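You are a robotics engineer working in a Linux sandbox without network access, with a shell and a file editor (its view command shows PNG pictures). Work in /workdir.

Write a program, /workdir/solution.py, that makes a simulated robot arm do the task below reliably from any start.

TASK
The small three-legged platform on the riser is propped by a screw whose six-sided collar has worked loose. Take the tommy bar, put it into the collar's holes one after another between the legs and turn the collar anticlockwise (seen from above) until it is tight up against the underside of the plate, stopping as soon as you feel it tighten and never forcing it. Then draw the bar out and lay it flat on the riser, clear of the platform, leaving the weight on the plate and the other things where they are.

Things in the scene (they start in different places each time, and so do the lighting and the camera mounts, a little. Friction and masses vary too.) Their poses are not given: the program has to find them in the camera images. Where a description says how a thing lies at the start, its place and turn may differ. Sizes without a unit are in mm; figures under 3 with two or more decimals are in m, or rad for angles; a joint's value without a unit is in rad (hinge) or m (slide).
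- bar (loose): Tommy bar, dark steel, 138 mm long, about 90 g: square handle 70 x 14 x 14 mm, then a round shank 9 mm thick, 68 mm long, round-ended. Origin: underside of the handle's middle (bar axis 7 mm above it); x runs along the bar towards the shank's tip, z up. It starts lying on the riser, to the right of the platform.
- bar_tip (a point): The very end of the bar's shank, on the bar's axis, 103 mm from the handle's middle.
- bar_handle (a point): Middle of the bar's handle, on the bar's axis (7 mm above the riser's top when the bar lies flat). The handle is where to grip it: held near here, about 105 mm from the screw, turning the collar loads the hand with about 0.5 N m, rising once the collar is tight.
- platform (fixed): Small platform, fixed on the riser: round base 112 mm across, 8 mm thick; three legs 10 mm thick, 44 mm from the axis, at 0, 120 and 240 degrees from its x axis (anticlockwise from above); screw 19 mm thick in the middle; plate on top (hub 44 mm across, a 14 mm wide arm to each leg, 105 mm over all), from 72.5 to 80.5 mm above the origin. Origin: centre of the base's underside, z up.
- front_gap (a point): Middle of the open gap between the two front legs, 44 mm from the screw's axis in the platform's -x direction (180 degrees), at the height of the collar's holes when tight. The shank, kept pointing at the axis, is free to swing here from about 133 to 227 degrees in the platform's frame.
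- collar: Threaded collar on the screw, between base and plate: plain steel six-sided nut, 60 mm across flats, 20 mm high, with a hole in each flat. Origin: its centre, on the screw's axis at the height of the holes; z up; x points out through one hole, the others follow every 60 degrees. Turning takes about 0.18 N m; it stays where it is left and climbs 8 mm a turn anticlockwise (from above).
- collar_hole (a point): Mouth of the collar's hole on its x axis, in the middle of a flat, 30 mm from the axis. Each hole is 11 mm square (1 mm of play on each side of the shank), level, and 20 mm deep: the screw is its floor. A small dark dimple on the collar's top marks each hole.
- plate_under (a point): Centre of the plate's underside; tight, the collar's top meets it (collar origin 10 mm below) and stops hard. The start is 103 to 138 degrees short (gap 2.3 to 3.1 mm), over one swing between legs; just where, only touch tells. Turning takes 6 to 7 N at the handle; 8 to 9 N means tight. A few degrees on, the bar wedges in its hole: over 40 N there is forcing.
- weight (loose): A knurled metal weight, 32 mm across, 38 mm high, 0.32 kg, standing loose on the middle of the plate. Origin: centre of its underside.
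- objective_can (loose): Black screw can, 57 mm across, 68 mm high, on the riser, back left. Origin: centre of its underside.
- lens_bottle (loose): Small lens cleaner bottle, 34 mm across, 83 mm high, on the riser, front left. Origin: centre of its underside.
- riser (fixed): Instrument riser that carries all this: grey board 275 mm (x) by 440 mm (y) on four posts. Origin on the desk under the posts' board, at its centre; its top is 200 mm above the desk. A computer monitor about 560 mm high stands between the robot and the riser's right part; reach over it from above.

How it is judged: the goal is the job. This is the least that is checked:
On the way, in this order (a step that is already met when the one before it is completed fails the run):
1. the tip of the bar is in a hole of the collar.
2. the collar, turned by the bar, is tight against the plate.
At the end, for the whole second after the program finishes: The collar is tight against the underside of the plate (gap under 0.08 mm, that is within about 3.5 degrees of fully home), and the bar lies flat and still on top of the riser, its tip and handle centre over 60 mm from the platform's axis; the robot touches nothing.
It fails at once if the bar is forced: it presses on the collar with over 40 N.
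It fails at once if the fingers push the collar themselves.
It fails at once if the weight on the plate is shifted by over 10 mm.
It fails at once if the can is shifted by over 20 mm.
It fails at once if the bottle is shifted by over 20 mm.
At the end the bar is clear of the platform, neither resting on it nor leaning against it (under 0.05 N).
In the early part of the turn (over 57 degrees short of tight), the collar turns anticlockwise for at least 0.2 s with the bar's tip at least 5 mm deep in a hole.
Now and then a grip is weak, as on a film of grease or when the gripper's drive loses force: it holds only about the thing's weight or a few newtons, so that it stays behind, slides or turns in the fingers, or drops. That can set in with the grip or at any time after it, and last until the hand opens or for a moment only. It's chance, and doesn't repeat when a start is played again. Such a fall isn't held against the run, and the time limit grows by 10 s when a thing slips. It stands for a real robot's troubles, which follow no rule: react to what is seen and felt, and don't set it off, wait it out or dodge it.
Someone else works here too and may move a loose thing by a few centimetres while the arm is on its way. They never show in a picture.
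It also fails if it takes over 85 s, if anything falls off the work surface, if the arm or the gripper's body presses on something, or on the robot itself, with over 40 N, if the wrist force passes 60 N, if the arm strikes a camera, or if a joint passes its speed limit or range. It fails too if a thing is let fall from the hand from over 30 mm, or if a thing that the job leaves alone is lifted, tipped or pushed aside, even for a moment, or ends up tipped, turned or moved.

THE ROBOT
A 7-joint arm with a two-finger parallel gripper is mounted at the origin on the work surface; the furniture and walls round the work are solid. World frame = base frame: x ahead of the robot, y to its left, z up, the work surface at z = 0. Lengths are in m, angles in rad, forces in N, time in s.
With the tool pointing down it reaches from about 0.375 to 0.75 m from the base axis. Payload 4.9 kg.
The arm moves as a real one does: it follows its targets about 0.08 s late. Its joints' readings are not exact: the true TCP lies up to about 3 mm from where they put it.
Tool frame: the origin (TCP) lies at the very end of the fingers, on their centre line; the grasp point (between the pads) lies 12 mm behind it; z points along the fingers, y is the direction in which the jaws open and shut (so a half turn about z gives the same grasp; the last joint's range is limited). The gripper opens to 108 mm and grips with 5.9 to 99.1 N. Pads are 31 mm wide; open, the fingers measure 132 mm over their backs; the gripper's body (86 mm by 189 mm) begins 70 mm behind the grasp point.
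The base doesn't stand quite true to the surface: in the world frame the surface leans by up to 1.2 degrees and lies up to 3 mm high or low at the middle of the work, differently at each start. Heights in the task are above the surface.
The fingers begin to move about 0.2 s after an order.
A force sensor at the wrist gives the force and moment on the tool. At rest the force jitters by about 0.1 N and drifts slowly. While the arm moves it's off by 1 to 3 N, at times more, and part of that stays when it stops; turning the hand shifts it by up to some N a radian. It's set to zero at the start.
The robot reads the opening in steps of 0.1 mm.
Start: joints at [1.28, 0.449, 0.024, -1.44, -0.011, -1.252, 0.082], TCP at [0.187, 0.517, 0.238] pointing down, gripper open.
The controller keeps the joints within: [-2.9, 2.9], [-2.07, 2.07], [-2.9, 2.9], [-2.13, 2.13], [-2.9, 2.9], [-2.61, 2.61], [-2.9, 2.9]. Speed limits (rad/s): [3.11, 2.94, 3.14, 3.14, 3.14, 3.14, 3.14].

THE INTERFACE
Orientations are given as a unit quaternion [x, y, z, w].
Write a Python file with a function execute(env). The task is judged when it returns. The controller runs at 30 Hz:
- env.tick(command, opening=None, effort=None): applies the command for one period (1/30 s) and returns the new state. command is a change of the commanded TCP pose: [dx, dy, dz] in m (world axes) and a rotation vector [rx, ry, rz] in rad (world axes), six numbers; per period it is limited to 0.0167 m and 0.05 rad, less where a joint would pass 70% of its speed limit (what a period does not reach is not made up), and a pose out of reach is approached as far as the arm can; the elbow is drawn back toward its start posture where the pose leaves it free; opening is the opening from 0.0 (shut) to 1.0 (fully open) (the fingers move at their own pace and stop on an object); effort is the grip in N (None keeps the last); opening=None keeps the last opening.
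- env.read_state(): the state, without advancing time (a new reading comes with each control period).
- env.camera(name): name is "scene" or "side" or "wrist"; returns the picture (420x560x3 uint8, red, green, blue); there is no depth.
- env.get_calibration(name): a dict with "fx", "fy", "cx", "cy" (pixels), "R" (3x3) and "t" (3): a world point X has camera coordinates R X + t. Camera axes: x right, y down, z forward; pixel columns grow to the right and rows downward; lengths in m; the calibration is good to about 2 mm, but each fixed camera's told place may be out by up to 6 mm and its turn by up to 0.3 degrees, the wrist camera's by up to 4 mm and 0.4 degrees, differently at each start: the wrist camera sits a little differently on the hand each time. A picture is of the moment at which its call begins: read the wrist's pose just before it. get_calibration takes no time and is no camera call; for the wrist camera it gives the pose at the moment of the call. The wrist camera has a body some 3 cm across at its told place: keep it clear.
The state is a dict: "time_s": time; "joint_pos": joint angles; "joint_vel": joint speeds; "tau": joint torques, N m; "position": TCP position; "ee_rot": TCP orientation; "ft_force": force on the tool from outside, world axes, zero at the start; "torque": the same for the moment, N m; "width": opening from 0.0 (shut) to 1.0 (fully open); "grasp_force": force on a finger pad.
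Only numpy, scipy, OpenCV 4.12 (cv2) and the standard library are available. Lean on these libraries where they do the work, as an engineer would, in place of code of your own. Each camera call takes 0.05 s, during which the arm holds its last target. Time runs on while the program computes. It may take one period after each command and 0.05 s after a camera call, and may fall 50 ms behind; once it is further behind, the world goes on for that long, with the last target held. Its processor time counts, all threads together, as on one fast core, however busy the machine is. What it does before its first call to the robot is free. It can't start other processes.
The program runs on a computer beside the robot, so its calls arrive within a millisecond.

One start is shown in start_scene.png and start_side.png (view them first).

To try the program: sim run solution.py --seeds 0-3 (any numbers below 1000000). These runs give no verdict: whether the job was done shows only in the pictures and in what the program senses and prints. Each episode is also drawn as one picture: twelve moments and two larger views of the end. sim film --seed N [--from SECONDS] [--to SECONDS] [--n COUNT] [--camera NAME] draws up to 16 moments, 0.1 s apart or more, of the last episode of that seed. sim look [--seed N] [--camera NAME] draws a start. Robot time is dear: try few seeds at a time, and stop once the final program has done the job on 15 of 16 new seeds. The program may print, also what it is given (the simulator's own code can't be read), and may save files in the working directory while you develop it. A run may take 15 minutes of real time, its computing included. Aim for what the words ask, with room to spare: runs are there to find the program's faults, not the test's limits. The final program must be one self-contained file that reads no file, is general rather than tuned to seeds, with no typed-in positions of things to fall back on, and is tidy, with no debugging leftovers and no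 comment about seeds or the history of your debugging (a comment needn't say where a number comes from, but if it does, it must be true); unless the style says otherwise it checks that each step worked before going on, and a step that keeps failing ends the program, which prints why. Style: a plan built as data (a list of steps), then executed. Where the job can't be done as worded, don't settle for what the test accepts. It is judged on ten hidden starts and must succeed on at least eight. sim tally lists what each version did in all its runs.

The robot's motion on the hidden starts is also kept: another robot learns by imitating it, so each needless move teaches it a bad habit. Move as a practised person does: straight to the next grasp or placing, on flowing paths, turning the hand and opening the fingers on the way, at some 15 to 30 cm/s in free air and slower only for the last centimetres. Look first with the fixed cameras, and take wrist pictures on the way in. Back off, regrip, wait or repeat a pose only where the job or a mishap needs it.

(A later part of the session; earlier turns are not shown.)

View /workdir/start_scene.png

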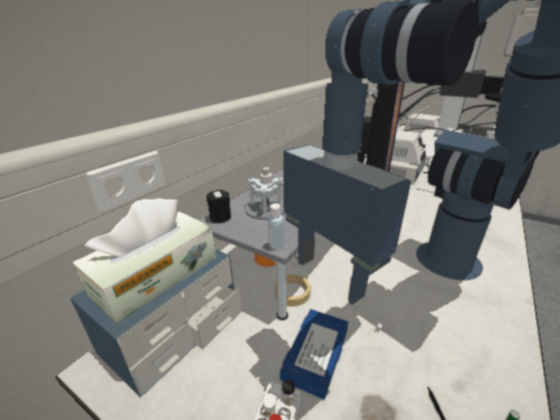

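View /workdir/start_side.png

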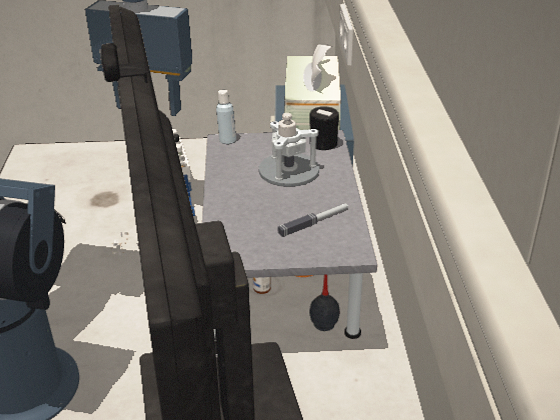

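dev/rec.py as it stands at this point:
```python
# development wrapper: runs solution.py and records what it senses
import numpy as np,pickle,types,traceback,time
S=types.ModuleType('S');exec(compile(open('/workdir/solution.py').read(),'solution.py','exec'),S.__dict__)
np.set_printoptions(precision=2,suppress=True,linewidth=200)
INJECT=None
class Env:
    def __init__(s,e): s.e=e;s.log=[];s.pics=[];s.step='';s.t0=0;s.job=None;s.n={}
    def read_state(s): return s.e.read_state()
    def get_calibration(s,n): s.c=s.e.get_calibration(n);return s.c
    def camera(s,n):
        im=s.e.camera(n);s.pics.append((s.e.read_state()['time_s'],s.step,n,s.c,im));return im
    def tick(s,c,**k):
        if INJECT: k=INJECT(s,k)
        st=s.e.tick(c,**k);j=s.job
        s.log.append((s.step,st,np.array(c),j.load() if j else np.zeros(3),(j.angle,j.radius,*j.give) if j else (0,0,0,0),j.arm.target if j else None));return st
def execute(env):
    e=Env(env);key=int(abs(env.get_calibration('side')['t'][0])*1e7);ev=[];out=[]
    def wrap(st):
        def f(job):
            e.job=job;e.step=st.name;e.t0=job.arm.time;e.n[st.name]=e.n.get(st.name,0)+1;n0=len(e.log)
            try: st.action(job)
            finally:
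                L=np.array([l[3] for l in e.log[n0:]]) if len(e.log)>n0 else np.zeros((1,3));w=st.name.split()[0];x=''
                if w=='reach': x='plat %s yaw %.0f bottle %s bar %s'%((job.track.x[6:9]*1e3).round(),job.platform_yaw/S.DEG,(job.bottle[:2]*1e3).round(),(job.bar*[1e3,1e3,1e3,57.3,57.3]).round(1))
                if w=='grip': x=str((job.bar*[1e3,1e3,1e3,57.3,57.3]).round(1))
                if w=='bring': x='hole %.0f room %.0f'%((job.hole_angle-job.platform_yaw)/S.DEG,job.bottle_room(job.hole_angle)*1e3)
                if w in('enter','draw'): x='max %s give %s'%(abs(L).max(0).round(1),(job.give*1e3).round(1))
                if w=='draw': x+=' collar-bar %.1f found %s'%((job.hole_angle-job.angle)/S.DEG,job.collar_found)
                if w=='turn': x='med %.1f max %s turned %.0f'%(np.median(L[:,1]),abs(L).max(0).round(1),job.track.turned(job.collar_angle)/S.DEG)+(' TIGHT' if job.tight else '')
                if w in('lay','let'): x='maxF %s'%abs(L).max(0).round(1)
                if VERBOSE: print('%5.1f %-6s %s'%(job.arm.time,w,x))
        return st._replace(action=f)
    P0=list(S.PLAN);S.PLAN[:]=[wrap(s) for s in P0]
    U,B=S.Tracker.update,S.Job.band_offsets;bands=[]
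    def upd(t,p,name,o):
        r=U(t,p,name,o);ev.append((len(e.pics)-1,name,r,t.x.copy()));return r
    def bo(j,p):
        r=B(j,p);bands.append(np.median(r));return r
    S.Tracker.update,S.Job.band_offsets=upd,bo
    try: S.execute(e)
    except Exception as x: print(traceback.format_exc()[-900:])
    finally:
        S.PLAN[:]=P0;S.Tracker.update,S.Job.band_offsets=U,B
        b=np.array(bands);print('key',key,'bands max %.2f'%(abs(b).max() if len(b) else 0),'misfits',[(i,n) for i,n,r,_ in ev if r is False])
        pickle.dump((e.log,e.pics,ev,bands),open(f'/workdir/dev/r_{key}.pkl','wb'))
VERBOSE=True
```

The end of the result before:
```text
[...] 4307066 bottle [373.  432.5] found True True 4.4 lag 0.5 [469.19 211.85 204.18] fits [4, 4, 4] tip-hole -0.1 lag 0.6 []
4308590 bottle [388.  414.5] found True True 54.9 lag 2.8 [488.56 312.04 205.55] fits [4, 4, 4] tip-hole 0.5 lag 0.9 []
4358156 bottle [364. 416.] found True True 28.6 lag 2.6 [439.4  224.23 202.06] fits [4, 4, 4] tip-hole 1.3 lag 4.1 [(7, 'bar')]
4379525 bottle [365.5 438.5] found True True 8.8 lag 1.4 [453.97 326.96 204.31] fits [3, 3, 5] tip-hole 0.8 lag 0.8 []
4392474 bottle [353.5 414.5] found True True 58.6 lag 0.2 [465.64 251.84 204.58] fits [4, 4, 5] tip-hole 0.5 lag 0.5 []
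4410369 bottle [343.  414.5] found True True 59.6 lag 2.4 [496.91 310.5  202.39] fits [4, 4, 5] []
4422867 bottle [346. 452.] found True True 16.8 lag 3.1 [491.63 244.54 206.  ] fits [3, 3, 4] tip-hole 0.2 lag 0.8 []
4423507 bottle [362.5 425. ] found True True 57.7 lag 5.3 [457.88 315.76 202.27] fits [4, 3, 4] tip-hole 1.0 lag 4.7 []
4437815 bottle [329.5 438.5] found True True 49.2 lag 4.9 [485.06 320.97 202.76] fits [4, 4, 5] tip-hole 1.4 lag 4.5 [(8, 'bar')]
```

```bash
cd /workdir; python3 - <<'E'
t=open('dev/rec.py').read()
t=t.replace("job.track","job.scene.track").replace("job.bar*","job.scene.bar*").replace("job.bottle[","job.scene.bottle[").replace("job.platform_yaw","job.scene.platform_yaw").replace("job.collar_angle","job.scene.collar_angle").replace("job.collar_found","job.scene.collar_found").replace("S.Job.band_offsets","S.Scene.band_offsets")
t=t.replace("if w in('lay','let')","if w=='find': x='flat %s %s'%(job.scene.bar_flat,(job.scene.bar*[1e3,1e3,1e3,57.3,57.3]).round(1))\n                if w in('lay','set')")
t=t.replace("print('key',key,","print('key',key,'lag %.1f'%(e.job.scene.track.x[18]*1e3),").replace("'%5.1f %-6s %s'%(job.arm.time,w,x))","'%5.1f %-6s %s'%(job.arm.time,w,x))")
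t=t.replace("    e=Env(env);key=","    e=Env(env);e.key=key=")
open('dev/rec.py','w').write(t)
open('dev/inj_tail.py','w').write('''
# (step, occurrence, seconds into it, kind)
def INJECT(s,k):
    step,n,dt,kind=CASES[s.key];t=s.log[-1][1]['time_s'] if s.log else 0
    if not hasattr(s,'fired') and s.step.startswith(step) and s.n[s.step]==n and t-s.t0>=dt: s.fired=t;s.over=False;print('      inject',kind,round(t,2))
    if hasattr(s,'fired') and not s.over:
        if k.get('opening',0)>.2: s.over=True;return k
        if kind=='drop':
            if t-s.fired<.4: return dict(opening=19/108)
            s.over=True;return dict(opening=0.)
        if kind=='weak': return dict(k,effort=5.9)
    return k
''')
E
mk(){ (cat dev/rec.py; echo "CASES=$1"; cat dev/inj_tail.py) > dev/inj.py; }
mk "{4149349:('bring',1,.7,'drop'),4247135:('turn',1,.6,'drop'),4291396:('draw',1,0,'drop'),4305810:('turn',2,.5,'weak')}"; sim run dev/inj.py --seeds 0,1,7,11 | grep -v drawn
```

```text
seed 0: ran (26.18 s, 0.45 s of it while the program computed)
  peaks (forces smoothed over 0.04 s; joint_speed as a share of its limit): {'wrist_N': 9.84, 'joint_speed': 0.54}
  printed:
      0.0 survey 
      3.6 reach  plat [476. 258. 206.] yaw -8 bottle [343. 404.] bar [ -49.7 -172.1    7.    16.7   -0. ]
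      4.1 grip   [-9.8  0.2  5.6  0.1  0. ]
          inject drop 4.84
      5.1 bring  hole 174 room 76
    5.1 s, bring it to a hole: the grip has gone weak
      5.6 set    maxF [3.5 1.1 2.1]
    5.6 s, set the bar down: the bar has left the fingers
      7.1 find   flat True [-139.6  -58.9    7.     8.3   -0. ]
      8.4 reach  plat [477. 258. 206.] yaw -8 bottle [343. 404.] bar [-139.7  -58.6    7.     7.9   -0. ]
      8.9 grip   [-10.1   0.2   5.4   0.1  -0. ]
      9.9 bring  hole 174 room 75
     10.6 enter  max [0.7 0.2 1.1] give [0. 0.]
     12.5 turn   med 7.0 max [2.2 7.3 1.9] turned 46
     13.1 draw   max [1.1 0.6 0.5] give [-0.  -0.1] collar-bar 1.3 found True
     14.4 bring  hole 160 room 43
     15.1 enter  max [0.6 0.2 0.4] give [0. 0.]
     17.7 turn   med 7.1 max [1.8 7.3 1.6] turned 106
     18.3 draw   max [1.7 0.6 0.5] give [ 0. -0.] collar-bar 1.0 found True
     19.6 bring  hole 159 room 41
     20.4 enter  max [0.8 0.2 0.5] give [0. 0.]
     21.0 turn   med 5.0 max [ 1.4 10.1  2.9] turned 109 TIGHT
     21.6 draw   max [1.5 0.9 0.8] give [ 0.  -0.2] collar-bar 0.7 found True
     23.9 lay    maxF [2.7 1.1 1.8]
     24.7 leave  
    Done: the collar tightened after 106 degrees; the bar lies on the riser.
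    key 4149349 lag 0.3 bands max 0.08 misfits []
seed 1: ran (25.57 s, 0.43 s of it while the program computed)
  peaks (forces smoothed over 0.04 s; joint_speed as a share of its limit): {'wrist_N': 10.12, 'joint_speed': 0.58}
  printed:
      0.0 survey 
      3.8 reach  plat [493. 253. 202.] yaw 13 bottle [333. 415.] bar [ -22.6 -191.3    7.    24.     0. ]
      4.3 grip   [-9.9  0.2  5.6  0.1  0. ]
      5.6 bring  hole 187 room 173
      6.4 enter  max [0.6 0.2 0.6] give [0. 0.]
          inject drop 6.99
      7.5 turn   med 5.4 max [1.6 7.1 1.7] turned 24
    7.5 s, turn the collar: the grip has gone weak
      7.7 set    maxF [1.1 0.3 1.3]
    7.7 s, set the bar down: the bar has left the fingers
      9.1 find   flat True [-94.9 -91.4   8.7  46.3   2.7]
     10.2 reach  plat [494. 254. 202.] yaw 13 bottle [333. 415.] bar [-94.7 -91.6   8.7  46.6   2.7]
     10.7 grip   [-9.5  0.   6.9  0.   0. ]
     12.3 bring  hole 145 room 72
     13.1 enter  max [0.6 0.1 1.3] give [ 0. -0.]
     15.8 turn   med 6.9 max [1.4 7.1 2.4] turned 93
     16.4 draw   max [1.2 0.3 0.9] give [ 0.  -0.3] collar-bar 1.3 found True
     17.7 bring  hole 160 room 111
     18.4 enter  max [0.8 0.1 0.6] give [0. 0.]
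     20.9 turn   med 6.6 max [ 2.  10.7  1.2] turned 126 TIGHT
     21.5 draw   max [1.5 0.5 0.6] give [-0.  0.] collar-bar 0.2 found True
     23.3 lay    maxF [2.7 1.3 1.5]
     24.1 leave  
    Done: the collar tightened after 123 degrees; the bar lies on the riser.
    key 4247135 lag 0.1 bands max 0.10 misfits []
seed 7: ran (22.33 s, 0.42 s of it while the program computed)
  peaks (forces smoothed over 0.04 s; joint_speed as a share of its limit): {'wrist_N': 9.74, 'joint_speed': 0.57}
  printed:
      0.0 survey 
      3.7 reach  plat [498. 299. 206.] yaw -3 bottle [327. 433.] bar [ -62.9 -183.     7.    33.4   -0. ]
      4.2 grip   [-10.   -0.1   4.9  -0.   -0.1]
      6.3 bring  hole 142 room 28
      7.0 enter  max [1.1 0.1 0.5] give [0. 0.]
      9.8 turn   med 6.9 max [2.1 7.2 1.8] turned 78
          inject drop 9.82
     10.3 draw   max [1.9 0.2 0.8] give [ 0.  -0.1] collar-bar -0.2 found True
    10.3 s, draw the bar out: the bar has moved in the fingers
     10.6 set    maxF [2.2 0.2 1.5]
    10.6 s, set the bar down: the bar has left the fingers
     11.9 find   flat True [-112.1  -81.3    8.9   36.4    2.4]
     13.0 reach  plat [499. 299. 206.] yaw -3 bottle [327. 433.] bar [-112.2  -81.3    8.8   36.3    2.4]
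     13.5 grip   [-9.4  0.   6.6 -0.  -0.1]
     14.9 bring  hole 159 room 41
     15.6 enter  max [0.5 0.1 0.9] give [0. 0.]
     17.6 turn   med 6.8 max [ 1.3 10.6  2.6] turned 111 TIGHT
     18.2 draw   max [1.4 0.4 1.2] give [ 0.  -0.3] collar-bar -0.0 found True
     20.1 lay    maxF [2.2 1.3 2. ]
     20.9 leave  
    Done: the collar tightened after 107 degrees; the bar lies on the riser.
    key 4291396 lag 0.8 bands max inf misfits []
seed 11: ran (32.95 s, 0.43 s of it while the program computed)
  peaks (forces smoothed over 0.04 s; joint_speed as a share of its limit): {'wrist_N': 9.67, 'joint_speed': 0.54}
  printed:
      0.0 survey 
      3.4 reach  plat [437. 275. 200.] yaw -8 bottle [342. 440.] bar [ -24.2 -162.9    7.    32.6   -0. ]
      3.9 grip   [-10.2  -0.2   4.7  -0.1  -0.1]
      4.7 bring  hole 195 room 144
    4.7 s, bring it to a hole: the bar has moved in the fingers
      6.6 set    maxF [5.6 3.3 3. ]
      6.8 find   flat True [ -24.  -162.9    7.    31.8   -0. ]
      7.1 reach  plat [436. 275. 200.] yaw -8 bottle [342. 440.] bar [ -24.  -162.9    7.    31.8   -0. ]
      7.6 grip   [-10.2  -0.1   5.   -0.   -0.1]
      9.1 bring  hole 195 room 145
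      9.8 enter  max [0.6 0.1 0.5] give [0. 0.]
     11.1 turn   med 7.0 max [1.6 7.1 1.6] turned 25
     11.7 draw   max [1.2 1.8 0.4] give [-0.1 -0. ] collar-bar 0.9 found True
     12.9 bring  hole 160 room 67
     13.7 enter  max [0.6 0.1 0.7] give [0. 0.]
          inject weak 14.22
     14.8 turn   med 3.3 max [3.1 7.  1.8] turned 44
    14.8 s, turn the collar: the grip has gone weak
     18.1 set    maxF [2.3 1.5 1.3]
     18.3 find   flat True [ -26.2 -161.9    7.    31.8   -0. ]
     18.5 reach  plat [439. 274. 201.] yaw -8 bottle [342. 440.] bar [ -26.2 -161.9    7.    31.8   -0. ]
     19.0 grip   [-10.2   0.    5.   -0.   -0.1]
     20.9 bring  hole 169 room 90
     21.6 enter  max [1.  0.2 0.5] give [0. 0.]
     23.7 turn   med 7.1 max [2.4 7.2 1.9] turned 85
     24.2 draw   max [1.4 1.6 0.6] give [-0.1 -0. ] collar-bar 1.4 found True
     25.6 bring  hole 160 room 68
     26.3 enter  max [0.7 0.1 0.5] give [0. 0.]
     28.0 turn   med 6.7 max [ 2.  10.1  1.4] turned 110 TIGHT
     28.6 draw   max [0.8 0.5 0.5] give [ 0. -0.] collar-bar -0.9 found True
     30.7 lay    maxF [1.7 1.3 1.5]
     31.5 leave  
    Done: the collar tightened after 106 degrees; the bar lies on the riser.
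    key 4305810 lag 10.0 bands max 2.19 misfits [(6, 'plate'), (8, 'plate'), (18, 'plate')]
4 run
```

```bash
cd /workdir && wc -l solution.py && sed -n 1,620p solution.py
```

```bash
cd /workdir && sed -n '620,$p' solution.py
```

```bash
cd /workdir && cat dev/rec.py; cat dev/inj_tail.py; sim tally
```

```text
1445 solution.py
"""Tighten the platform's collar with the tommy bar, then lay the bar back on the riser.

The side camera gives a rough layout. Wrist pictures taken on the way refine it in a Kalman
filter, which also calibrates the wrist camera against the fingers. Entering a hole and
feeling the collar tighten go by the wrist force sensor. PLAN, at the end, lists the steps.

Poses are 4x4 matrices. The hand frame is the tool frame turned half round its x axis, so that
z points up; the bar frame lies on the bar's axis at the middle of the handle, x to the tip.
"""
from collections import Counter, deque, namedtuple
from itertools import combinations

import cv2
import numpy as np
from scipy.ndimage import maximum_filter
from scipy.spatial.transform import Rotation

MM = 1e-3
DEG = np.pi / 180
PERIOD = 1 / 30
CAMERA_TIME = 0.05
UP = np.array([0.0, 0.0, 1.0])

# Shapes of things.
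RISER_TOP = 200 * MM
RISER_HALF = np.array([137.5, 220.0]) * MM
BAR_TIP = 103 * MM
HANDLE_END = 35 * MM
HANDLE_HALF = 7 * MM
SHANK_RADIUS = 4.5 * MM
BANDS = np.array([-30, -26, 26, 30]) * MM  # bright rings round the handle
NECK = np.array([28 * MM, 0, 0])  # between the front bands
BASE_RADIUS, BASE_TOP = 56 * MM, 8 * MM
LEGS = np.array([0, 120, 240]) * DEG
LEG_CIRCLE = 44 * MM
PLATE_UNDER, PLATE_TOP = 72.5 * MM, 80.5 * MM
WEIGHT_RADIUS, WEIGHT_TOP = 16 * MM, 118.5 * MM
COLLAR_FLAT = 30 * MM
COLLAR_HALF_HEIGHT = 10 * MM
COLLAR_START_HEIGHT = 59.8 * MM
THREAD_LEAD = 8 * MM / (2 * np.pi)  # per radian
HOLE_STEP = 60 * DEG
HOLE_PLAY = 1 * MM
DIMPLE_CIRCLE = 26.5 * MM
BOTTLE_RADIUS, BOTTLE_TOP = 17 * MM, 104 * MM  # with its cap

# Shape of the hand.
FULL_OPENING = 108 * MM
FINGER_FACE = 14.8 * MM  # x of the fingers' face towards the wrist camera
FINGER_THICKNESS = 12 * MM
PAD_HALF = 15.5 * MM
BODY_HALF = np.array([43.0, 94.5]) * MM
FLIP = np.diag([1.0, -1.0, -1.0])


class Fault(Exception):
    """A step did not work."""


class Slip(Fault):
    """The bar has moved in the fingers, or left them."""


# ---------------------------------------------------------------- geometry

def unit(v):
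    return v / np.linalg.norm(v, axis=-1, keepdims=True)


def wrap(angle, period=2 * np.pi):
    return (angle + period / 2) % period - period / 2


def ring(radius, z, angles):
    """Points round the z axis."""
    return np.stack(np.broadcast_arrays(radius * np.cos(angles), radius * np.sin(angles), z), -1)


def line_mm(a, b, count):
    return np.linspace(a, b, count) * MM


def rigid(position, rotvec=(0, 0, 0)):
    pose = np.eye(4)
    pose[:3, :3] = cv2.Rodrigues(np.array(rotvec, float))[0]
    pose[:3, 3] = position
    return pose


def placed(x, y, z, yaw=0.0, pitch=0.0):
    """A pose from a place and the heading and rise of its x axis."""
    cy, sy, cp, sp = np.cos(yaw), np.sin(yaw), np.cos(pitch), np.sin(pitch)
    return np.array([[cy * cp, -sy, -cy * sp, x],
                     [sy * cp, cy, -sy * sp, y],
                     [sp, 0, cp, z],
                     [0, 0, 0, 1]])


def placement(pose):
    """The inverse of placed(), ignoring roll."""
    return np.r_[pose[:3, 3], np.arctan2(pose[1, 0], pose[0, 0]), np.arcsin(pose[2, 0])]


def apply(pose, points):
    return np.asarray(points) @ pose[:3, :3].T + pose[:3, 3]


def raised(pose, height):
    return rigid(UP * height) @ pose


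inv = np.linalg.inv


def box_distance(point, half):
    """Distance from a point to a rectangle centred on the origin."""
    return np.linalg.norm(np.maximum(np.abs(point[..., :2]) - half, 0), axis=-1)


# ---------------------------------------------------------------- pictures

EDGE, DARK_EDGE, BRIGHT_LINE = range(3)  # any step; dark on the inside; a thin bright line


class Picture:
    """A camera picture and the pose it was taken from."""

    def __init__(self, env, name):
        told = env.get_calibration(name)
        image = env.camera(name)
        self.K = np.array([[told["fx"], 0, told["cx"]], [0, told["fy"], told["cy"]], [0, 0, 1]])
        self.pose = camera_pose(told)
        smooth = cv2.GaussianBlur(image.astype(np.float32), (0, 0), 0.7)
        self.grey = cv2.cvtColor(smooth, cv2.COLOR_RGB2GRAY)
        self.tone = np.log(smooth + 8)

    def project(self, points, camera_from_frame):
        seen = apply(camera_from_frame, points) @ self.K.T
        return seen[:, :2] / seen[:, 2:]

    def tones(self, frame, places, offsets):
        """Log colour at each of the places plus each of the offsets, both given in frame."""
        view = inv(self.pose) @ frame
        a = (apply(view, places) @ self.K.T).astype(np.float32)
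        b = (offsets @ view[:3, :3].T @ self.K.T).astype(np.float32)
        depth = a[:, 2:] + b[:, 2]
        return cv2.remap(self.tone, (a[:, :1] + b[:, 0]) / depth, (a[:, 1:2] + b[:, 1]) / depth,
                         cv2.INTER_NEAREST, borderMode=cv2.BORDER_REPLICATE)

    def edges(self, pixels, normals, kinds, reach):
        """Offsets along the normals to the best edge within reach, and which were found."""
        step = 0.5
        count = int(reach.max() / step) + 5
        along = np.arange(-count, count + 1) * step
        where = pixels[:, None] + along[:, None] * normals[:, None]
        profile = cv2.remap(self.grey, where.astype(np.float32), None, cv2.INTER_LINEAR,
                            borderMode=cv2.BORDER_REPLICATE)
        slope = profile[:, 4:-2] - profile[:, 2:-4]
        ridge = profile[:, 3:-3] - (profile[:, 6:] + profile[:, :-6]) / 2
        kinds, along = kinds[:, None], along[3:-3]
        response = np.where(kinds == BRIGHT_LINE, ridge, np.where(kinds == EDGE, abs(slope), slope))
        left, mid, right = response[:, :-2], response[:, 1:-1], response[:, 2:]
        nearness = along[1:-1] / reach[:, None]
        peak = (mid >= left) & (mid > right) & (abs(nearness) <= 1)
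        score = np.where(peak, mid * (1 - 0.5 * nearness ** 2), 0)
        best = np.arange(len(pixels)), score.argmax(1)
        bend = np.minimum(left[best] - 2 * mid[best] + right[best], -1e-6)
        found = score[best] > 1.0 + 0.025 * profile.mean(1)
        offsets = along[1:-1][best[1]] + step * (left[best] - right[best]) / (2 * bend)
        return np.where(found, offsets, 0), found


def camera_pose(calibration):
    view = np.eye(4)
    view[:3, :3], view[:3, 3] = calibration["R"], calibration["t"]
    return inv(view)


# ---------------------------------------------------------------- coarse search
# A thing is described by cues: (test, inner points, outer points), in the thing's frame and for
# a line of sight. The test rates the difference in log colour between each pair of points.

def brighter(d):
    return (d[..., 0] + d[..., 1] + d[..., 2]) / 3


def darker(d):
    return -brighter(d)


def bluer(d):
    return 2 * (d[..., 2] - d[..., 0])


def unlike(d):
    return abs(brighter(d)) + abs(d[..., 2] - d[..., 0])


def alike(d):
    return 0.3 - unlike(d)


def flanks(test, axis, ray, inner_mm, outer_mm):
    """A cue on both sides of something long."""
    side = unit(np.cross(axis[-1] - axis[0], ray)) * MM
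    return (test, np.vstack([axis + inner_mm * side, axis - inner_mm * side]),
            np.vstack([axis + outer_mm * side, axis - outer_mm * side]))


def spots(test, centres, inner_mm, outer_mm, count=6):
    """A cue all round some level discs."""
    around = ring(MM, 0, np.arange(count) * 2 * np.pi / count)
    return (test, *((centres[:, None] + r * around).reshape(-1, 3) for r in (inner_mm, outer_mm)))


def riser_cues(ray):
    corners = np.array([[1, 1, 0], [-1, 1, 0], [-1, -1, 0], [1, -1, 0]]) * np.r_[RISER_HALF, 0]
    cues = []
    for a, b in zip(corners, np.roll(corners, -1, 0)):
        edge, out = np.linspace(a, b, 14)[1:-1], unit(a + b) * 9 * MM
        shows_its_side = unit(out) @ ray < -0.5
        cues.append((brighter if shows_its_side else unlike, edge - out, edge + out))
    return cues


def platform_cues(ray):
    near = np.arctan2(-ray[1], -ray[0])
    legs = LEGS[np.cos(LEGS - near) > -0.6]
    rim = near + np.linspace(-100, 100, 9) * DEG
    arms = np.vstack([ring(r * MM, PLATE_TOP, legs) for r in (26, 34)])
    posts = [flanks(unlike, ring(LEG_CIRCLE, line_mm(20, 60, 3), a), ray, 0, 9) for a in legs]
    return [flanks(darker, line_mm([0, 0, 20], [0, 0, 38], 4), ray, 4, 15),  # screw
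            flanks(unlike, line_mm([0, 0, 88], [0, 0, 100], 2), ray, 12, 21),  # weight
            (unlike, ring(BASE_RADIUS, 4 * MM, rim), ring(66 * MM, 0, rim)),
            (alike, ring(85 * MM, 0, rim[1:]), ring(85 * MM, 0, rim[:-1])),
            (brighter, arms, arms * [1, 1, 0.5]),
            (brighter, arms, np.tile(UP * 28 * MM, (len(arms), 1))),
            (unlike, np.vstack([p[1] for p in posts]), np.vstack([p[2] for p in posts]))]


def screw_head_cues(ray):
    """A dark screw head on the bright plate, seen from above."""
    _, inner, outer = spots(darker, np.zeros((1, 3)), 2, 6)
    return [(darker, inner[i::3], outer[i::3]) for i in range(3)]


def dimple_cues(ray):
    _, inner, outer = spots(darker, np.zeros((1, 3)), 0.4, 2.7)
    return [(darker, inner[i::3], outer[i::3]) for i in range(3)]


def bottle_cues(ray):
    top = UP * BOTTLE_TOP
    body, cap = line_mm([0, 0, 60], [0, 0, 72], 3), top - line_mm([0, 0, 13], [0, 0, 3], 3)
    cues = [flanks(unlike, line_mm([0, 0, 8], [0, 0, 72], 5), ray, 14, 20)]
    if ray[2] < -0.7:
        return cues + [spots(unlike, top[None], 8.5, 12.5, 10), spots(alike, top[None], 0, 8, 10),
                       spots(brighter, top[None], 7, 14, 10)]
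    side = unit(np.cross(UP, ray))
    arc = ring(MM, 0, np.linspace(0, np.pi, 5)) @ [side, 0.75 * np.cross(ray, side), UP]
    return cues + [(bluer, body, cap), flanks(unlike, cap, ray, 6, 15),
                   flanks(alike, cap, ray, 15, 26), (brighter, top + 4 * arc, top + 16 * arc)]


def on_bar(start, end, count, y=0, z=0):
    return line_mm([start, y, z], [end, y, z], count)


def bar_cues(ray):
    across = unit(np.cross([1, 0, 0], ray))
    half = HANDLE_HALF / MM * (abs(across[1]) + abs(across[2]))
    return [flanks(darker, on_bar(-22, 20, 6), ray, 2, half + 4),
            flanks(unlike, on_bar(48, 96, 4), ray, 0, 7),
            (brighter, on_bar(45, 95, 4), on_bar(-18, 18, 4)),
            (darker, on_bar(-20, -18, 2), on_bar(-46, -50, 2)),
            (alike, on_bar(-20, 100, 6, y=30), on_bar(-20, 100, 6, y=-30))]


def neck_cues(ray):
    """The two front bands and the root of the shank, about the bar's point NECK."""
    def across(x):
        return line_mm([x, -3.5, 7], [x, 3.5, 7], 2)
    return [(brighter, across(band), across(beside))
            for band, beside in ((-2, -4), (-2, 0), (2, 0), (2, 4.2))] + [
        (brighter, on_bar(11, 14, 2, z=4), on_bar(0, -7, 2, z=7))]


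def shank_cues(ray):
    """The whole front of the bar, about the same point."""
    return neck_cues(ray) + [flanks(unlike, on_bar(14, 68, 8), ray, 1, 6.5),
                             flanks(brighter, on_bar(14, 68, 8), ray, 0.5, 4.5),
                             flanks(darker, on_bar(-24, -6, 4), ray, 4, 11),
                             (brighter, on_bar(20, 68, 6), on_bar(-20, -6, 6))]


def whole_bar_cues(ray):
    """The same with the rear bands, whose distance in the picture tells the bar's tilt."""
    rear = [(test, inner - 2 * NECK, outer - 2 * NECK) for test, inner, outer in neck_cues(ray)[:4]]
    return shank_cues(ray) + rear


Match = namedtuple("Match", "place yaw score")


def level_grid(centre, reach, step):
    xs, ys = (c + np.arange(-r, r + d / 2, d)
              for c, r, d in zip(centre, np.broadcast_to(reach, 2), np.broadcast_to(step, 2)))
    return np.stack(np.meshgrid(xs, ys, centre[2]), -1)[:, :, 0]


def rate(picture, frame, cues, places, turn=np.eye(3)):
    """How well the picture shows the thing at each of the places in frame; at most 1."""
    ray = unit(places.mean(0) - (inv(frame) @ picture.pose)[:3, 3])
    scores = []
    for test, inner, outer in cues(ray @ turn):
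        tones = picture.tones(frame, places, np.vstack([inner, outer]) @ turn.T)
        rating = test(tones[:, :len(inner)] - tones[:, len(inner):])
        scores.append((rating / (abs(rating) + 0.2)).mean(1))
    return 0.75 * np.mean(scores, 0) + 0.25 * np.min(scores, 0)


def search(picture, frame, cues, centre, reach, step, yaws=(0.0,)):
    """The best match on a level grid of places in frame, at any of the yaws."""
    places = level_grid(centre, reach, step).reshape(-1, 3)
    scores = np.array([rate(picture, frame, cues, places, placed(0, 0, 0, yaw)[:3, :3])
                       for yaw in yaws])
    i, j = np.unravel_index(scores.argmax(), scores.shape)
    return Match(places[j], yaws[i], scores[i, j])


def find_neck(picture, riser, centre, heading, reach, turn_deg):
    """The best match of the bar's neck round centre, supposing it is level and at that height."""
    candidates = []
    for yaw in fan(heading, turn_deg, 10):
        frame = placed(*centre, yaw)
        match = search(picture, riser @ frame, neck_cues, np.zeros(3), reach, (MM, 3 * MM))
        candidates.append(Match(apply(frame, match.place), yaw, match.score))
    refined = []
    for rough in sorted(candidates, key=lambda match: -match.score)[:3]:
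        frame = placed(*rough.place, rough.yaw)
        match = search(picture, riser @ frame, shank_cues, np.zeros(3), (1.5 * MM, 5 * MM),
                       (0.5 * MM, MM), fan(0, 20, 2))
        refined.append(Match(apply(frame, match.place), rough.yaw + match.yaw, match.score))
    return max(refined, key=lambda match: match.score)


def find_plate(picture, riser):
    """The place and yaw in the riser frame of three screw heads in a triangle, or None."""
    grid = level_grid(UP * PLATE_TOP, 105 * MM, 1.5 * MM)
    scores = rate(picture, riser, screw_head_cues, grid.reshape(-1, 3)).reshape(grid.shape[:2])
    peaks = (scores == maximum_filter(scores, 9)) & (scores > 0.35)
    heads = grid[peaks][np.argsort(-scores[peaks])[:12]]
    for trio in map(np.array, combinations(heads, 3)):
        sides = np.linalg.norm(trio - np.roll(trio, 1, 0), axis=1)
        if abs(sides - LEG_CIRCLE * np.sqrt(3)).max() < 4.5 * MM and np.ptp(sides) < 4 * MM:
            centre = trio.mean(0)
            spokes = (trio - centre) @ [1, 1j, 0]
            return centre - UP * PLATE_TOP, np.angle((spokes ** 3).sum()) / 3
    return None


def fan(middle, reach_deg, step_deg):
    return middle + np.arange(-reach_deg, reach_deg + step_deg / 2, step_deg) * DEG


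# ---------------------------------------------------------------- outlines for fine tracking
# An outline is a list of marks in a thing's frame. Tangents run anticlockwise as the camera sees
# them, so the thing's inside is on their left. sigma is in pixels.

Marks = namedtuple("Marks", "points tangents kind sigma")


def straight(a, b, count, kind, sigma):
    points = np.linspace(a, b, count)
    return Marks(points, np.tile(unit(points[-1] - points[0]), (count, 1)), kind, sigma)


def dark_dot(centre, radius, count):
    angles = np.arange(count) * 2 * np.pi / count
    return Marks(centre + ring(radius, 0, angles), ring(1, 0, angles + np.pi / 2), DARK_EDGE, 0.6)


def finger_outline(opening):
    def at(side, y_mm, z_mm):
        return [FINGER_FACE, side * (opening / 2 + y_mm * MM), z_mm * MM]
    return [straight(at(-1, 12.7, 56), at(-1, 10.95, 4), 8, DARK_EDGE, 0.8),
            straight(at(-1, 9.5, 0), at(-1, 4.5, 0), 3, DARK_EDGE, 0.8),
            straight(at(1, 4.5, 0), at(1, 9.5, 0), 3, DARK_EDGE, 0.8),
            straight(at(1, 10.95, 4), at(1, 12.7, 56), 8, DARK_EDGE, 0.8)]


def plate_outline():
    return [dark_dot(centre, 3.5 * MM, 12) for centre in ring(LEG_CIRCLE, PLATE_TOP, LEGS)]


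def collar_outline():
    top, half_side = COLLAR_HALF_HEIGHT, 13 * MM
    outline = []
    for angle in np.arange(6) * HOLE_STEP:
        middle, along = ring(COLLAR_FLAT, top, angle), ring(half_side, 0, angle + np.pi / 2)
        outline += [dark_dot(ring(DIMPLE_CIRCLE, top, angle), 1.5 * MM, 6),
                    straight(middle - along, middle + along, 6, EDGE, 1.0)]
    return outline


def bar_outline(eye):
    across = unit(np.cross(eye, [1, 0, 0]))
    outline = [straight([x, -4.5 * MM, HANDLE_HALF], [x, 4.5 * MM, HANDLE_HALF], 4, BRIGHT_LINE, 0.4)
               for x in BANDS]
    for side, order in ((-1, 1), (1, -1)):
        shank = on_bar(42, 96, 8) + side * SHANK_RADIUS * across
        outline.append(straight(*shank[[0, -1]][::order], 8, EDGE, 1.2))
        corner = side * np.sign(across) * [0, HANDLE_HALF, HANDLE_HALF - 0.5 * MM]
        handle = on_bar(-20, 20, 6) + corner
        outline.append(straight(*handle[[0, -1]][::order], 6, DARK_EDGE, 1.2))
    return outline


def hidden_by_platform(points, eye):
    """Which points under the plate the plate or the weight hides; all in the platform's frame."""
    hidden = np.zeros(len(points), bool)
    for height, radius, arms in ((PLATE_UNDER, 23, True), (PLATE_TOP, 23, True),
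                                 (104 * MM, 17, False), (WEIGHT_TOP, 11, False)):
        share = (height - points[:, 2:]) / (eye[2] - points[:, 2:])
        crossing = points + share * (eye - points)
        hidden |= np.hypot(crossing[:, 0], crossing[:, 1]) < radius * MM
        if arms:
            along, across = (crossing @ ring(1, 0, LEGS + a).T for a in (0, np.pi / 2))
            hidden |= ((along > 0) & (along < 54 * MM) & (abs(across) < 8.5 * MM)).any(1)
    return hidden


def hidden_by_hand(points, eye, opening):
    """Which points the fingers or the gripper's body hide; all in the hand's frame."""
    def crossing(x):
        return points + (x - points[:, :1]) / (eye[0] - points[:, :1]) * (eye - points)
    hidden = points[:, 0] < eye[0] - 0.59 * (eye[2] - points[:, 2])
    for x in np.linspace(-FINGER_FACE, FINGER_FACE + MM, 4):
        at = crossing(x)
        aside = abs(at[:, 1]) - opening / 2
        hidden |= ((points[:, 0] < x) & (at[:, 2] > -3 * MM) & (aside > -1.5 * MM)
                   & ((aside < 15 * MM) | (at[:, 2] > 62 * MM)))
    return hidden


# ---------------------------------------------------------------- tracking

class Tracker:
    """Extended Kalman filter over the wrist camera's mount and the poses of the things.

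    The riser frame has its origin under the screw, leans with the surface and is not turned.
    The bar is placed in the riser frame while it lies, and in the hand frame while it is held.
    """

    MOUNT, ORIGIN, LEAN, BAR = slice(0, 6), slice(6, 9), slice(9, 11), slice(13, 18)
    YAW, COLLAR = 11, 12
    LAG = 18  # half the exposure time: a picture is smeared over the way just travelled

    def __init__(self, told_mount, origin):
        self.told_mount = told_mount
        self.x = np.zeros(19)
        self.P = np.eye(19)
        self.held = False
        self.first_angle = None  # of the collar, noted when the turning begins
        self.last_hand = None
        self.reset(self.MOUNT, 0, [2.8 * MM] * 3 + [0.3 * DEG] * 3)
        self.reset(self.ORIGIN, origin, [8 * MM, 8 * MM, 4 * MM])
        self.reset(self.LEAN, 0, 0.7 * DEG)
        self.reset(self.LAG, 0.005, 0.005)

    def reset(self, part, value, sigma):
        index = np.atleast_1d(np.arange(len(self.x))[part])
        self.x[index] = value
        self.P[index] = self.P[:, index] = 0
        self.P[index, index] = np.square(sigma)

    def loosen(self, part, sigma):
        index = np.atleast_1d(np.arange(len(self.x))[part])
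        self.P[index, index] += np.square(sigma)

    def riser(self, x=None):
        x = self.x if x is None else x
        return rigid(x[self.ORIGIN], np.r_[x[self.LEAN], 0])

    def turned(self, angle):
        """How far the collar has come when it stands at this angle."""
        return 0.0 if self.first_angle is None else angle - self.first_angle

    def hole_height(self, angle):
        return COLLAR_START_HEIGHT + THREAD_LEAD * self.turned(angle)

    def frames(self, picture, x=None):
        """World poses of the camera and of everything that is tracked."""
        x = self.x if x is None else x
        riser, mount, behind = self.riser(x), x[self.MOUNT], -x[self.LAG] * picture.twist
        hand = picture.hand @ rigid(behind[:3], behind[3:])
        return {"camera": hand @ self.told_mount @ rigid(mount[:3], mount[3:]),
                "fingers": hand,
                "plate": riser @ placed(0, 0, 0, x[self.YAW]),
                "collar": riser @ placed(0, 0, self.hole_height(x[self.COLLAR]), x[self.COLLAR]),
                "bar": (hand if self.held else riser) @ placed(*x[self.BAR])}

    def jacobian(self, function):
        value, eps = function(self.x), 1e-6
        return np.stack([(function(self.x + eps * e) - value) / eps for e in np.eye(len(self.x))], -1)

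    def move_platform(self, shift, yaw):
        """Take a rough new sighting of the platform; a lying bar stays where it is."""
        self.x[self.ORIGIN] += shift
        self.loosen(self.ORIGIN, [1.5 * MM, 1.5 * MM, 0])
        self.reset(self.YAW, yaw, 2 * DEG)
        if not self.held:
            self.x[self.BAR][:3] -= shift

    def take_bar(self, hand):
        """The closing jaws have centred and squared the bar."""
        self.hand_over(hand, True)
        self.reset(self.BAR.start + 1, 0, 0.3 * MM)
        self.reset(self.BAR.start + 3, 0, 0.2 * DEG)

    def leave_bar(self, hand):
        self.hand_over(hand, False)

    def hand_over(self, hand, held):
        """Move the bar's pose between the riser's frame and the hand's."""
        def moved(x):
            new = x.copy()
            change = inv(hand) @ self.riser(x)
            new[self.BAR] = placement((change if held else inv(change)) @ placed(*x[self.BAR]))
            return new
        J = self.jacobian(moved)
        self.x, self.P, self.held = moved(self.x), J @ self.P @ J.T, held
        self.loosen(self.BAR, [0.7 * MM, 0.7 * MM, 0.1 * MM, 0.5 * DEG, 0.1 * DEG])

    def begin(self, picture, twist):
        """Give a new wrist picture its hand pose, the hand's speed and its best camera pose."""
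        picture.hand, picture.twist = picture.pose @ inv(self.told_mount), twist
        if self.last_hand is not None:
            # The arm's kinematic error changes as it moves: the world seems to drift.
            way = np.linalg.norm((picture.hand - self.last_hand)[:3, 3]) + 5 * MM
            self.loosen(self.ORIGIN, 1.2 * MM * np.sqrt(way))
            self.loosen(self.LEAN, 0.1 * DEG * np.sqrt(way))
        if not self.held:
            # Shadows beside the bar can mislead one picture: let the next overrule it sideways.
            yaw = self.x[self.BAR][3]
            aside = np.r_[ring(MM, 0, yaw + np.pi / 2), 0, 0]
            self.P[self.BAR, self.BAR] += np.outer(aside, aside)
            self.loosen(self.BAR.start + 3, 0.8 * DEG)
        self.last_hand = picture.hand
        picture.pose = self.frames(picture)["camera"]

    def visible_marks(self, picture, name, opening):
        """Points, tangents, kinds and sigmas of the marks on a thing that the picture shows."""
        frames = self.frames(picture)

        def eye(other):
            return (inv(frames[other]) @ frames["camera"])[:3, 3]

        def seen_from(other):
            return apply(inv(frames[other]) @ frames[name], points)

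        outline = {"fingers": lambda: finger_outline(opening), "plate": plate_outline,
                   "collar": collar_outline, "bar": lambda: bar_outline(eye("bar"))}[name]()
        points = np.vstack([m.points for m in outline])
        columns = (points, np.vstack([m.tangents for m in outline]),
                   np.concatenate([[m.kind] * len(m.points) for m in outline]),
                   np.concatenate([[m.sigma] * len(m.points) for m in outline]))
        pixels = picture.project(points, inv(frames["camera"]) @ frames[name])
        show = ((pixels > 4) & (pixels < np.array(picture.grey.shape[::-1]) - 5)).all(1)
        if name != "fingers":
            show &= ~hidden_by_hand(seen_from("fingers"), eye("fingers"), opening)
        if name in ("collar", "bar"):
            show &= ~hidden_by_platform(seen_from("plate"), eye("plate"))
        if name == "bar":
            show &= np.linalg.norm(seen_from("plate")[:, :2], axis=1) > 37 * MM
        if name == "plate":
            show &= self.past_weight(points, eye("plate"))
        return [column[show] for column in columns]

    @staticmethod
    def past_weight(points, eye):
        share = (WEIGHT_TOP - points[:, 2:]) / (eye[2] - points[:, 2:])
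        return np.linalg.norm((points + share * (eye - points))[:, :2], axis=1) > 22 * MM

    def update(self, picture, name, opening):
        """Fit a thing's outline to a picture. True if it fits, False if not, None if it cannot tell."""
        points, tangents, kinds, sigma = self.visible_marks(picture, name, opening)
        if len(points) < 10:
            return None

        def pixels(x, shift=0):
            frames = self.frames(picture, x)
            return picture.project(points + shift, inv(frames["camera"]) @ frames[name])

        normals = unit(pixels(self.x, tangents * 1e-4) - pixels(self.x))[:, ::-1] * [-1, 1]
        H = np.einsum("ni,nij->nj", normals, self.jacobian(pixels))
        spread = 2.5 * np.sqrt(np.einsum("ni,ij,nj->n", H, self.P, H))
        widest = np.where(kinds == BRIGHT_LINE, 2.5, 14)
        smear = 2 * abs(H[:, self.LAG]) * max(self.x[self.LAG], 0.003)
        sigma = np.hypot(sigma, 0.4 * smear)
        prior, x = inv(self.P), self.x.copy()
        for narrowing in (1, 0.4, 0.15):
            reach = np.minimum(np.maximum(spread * narrowing, 2 + smear / 3), widest)
            offsets, found = picture.edges(pixels(x), normals, kinds, reach)
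            step = np.zeros_like(x)
            for scale in (reach / 2, reach / 4, 0.5 + smear / 4):
                weights = found / sigma ** 2 / (1 + ((offsets - H @ step) / scale) ** 2)
                information = prior + (H.T * weights) @ H
                step = np.linalg.solve(information, H.T @ (weights * offsets) + prior @ (self.x - x))
            x += step
        agree = found & (abs(offsets - H @ step) < 0.8 + smear / 5)
        sure = (kinds == BRIGHT_LINE) if name == "bar" else (kinds == DARK_EDGE)
        if sure.sum() < 4:
            return None
        if agree[sure].mean() < 0.55:
            return None if name == "collar" and smear.max() > 4 else False
        self.x, self.P = x, inv(information)
        picture.pose = self.frames(picture)["camera"]
        return True
```

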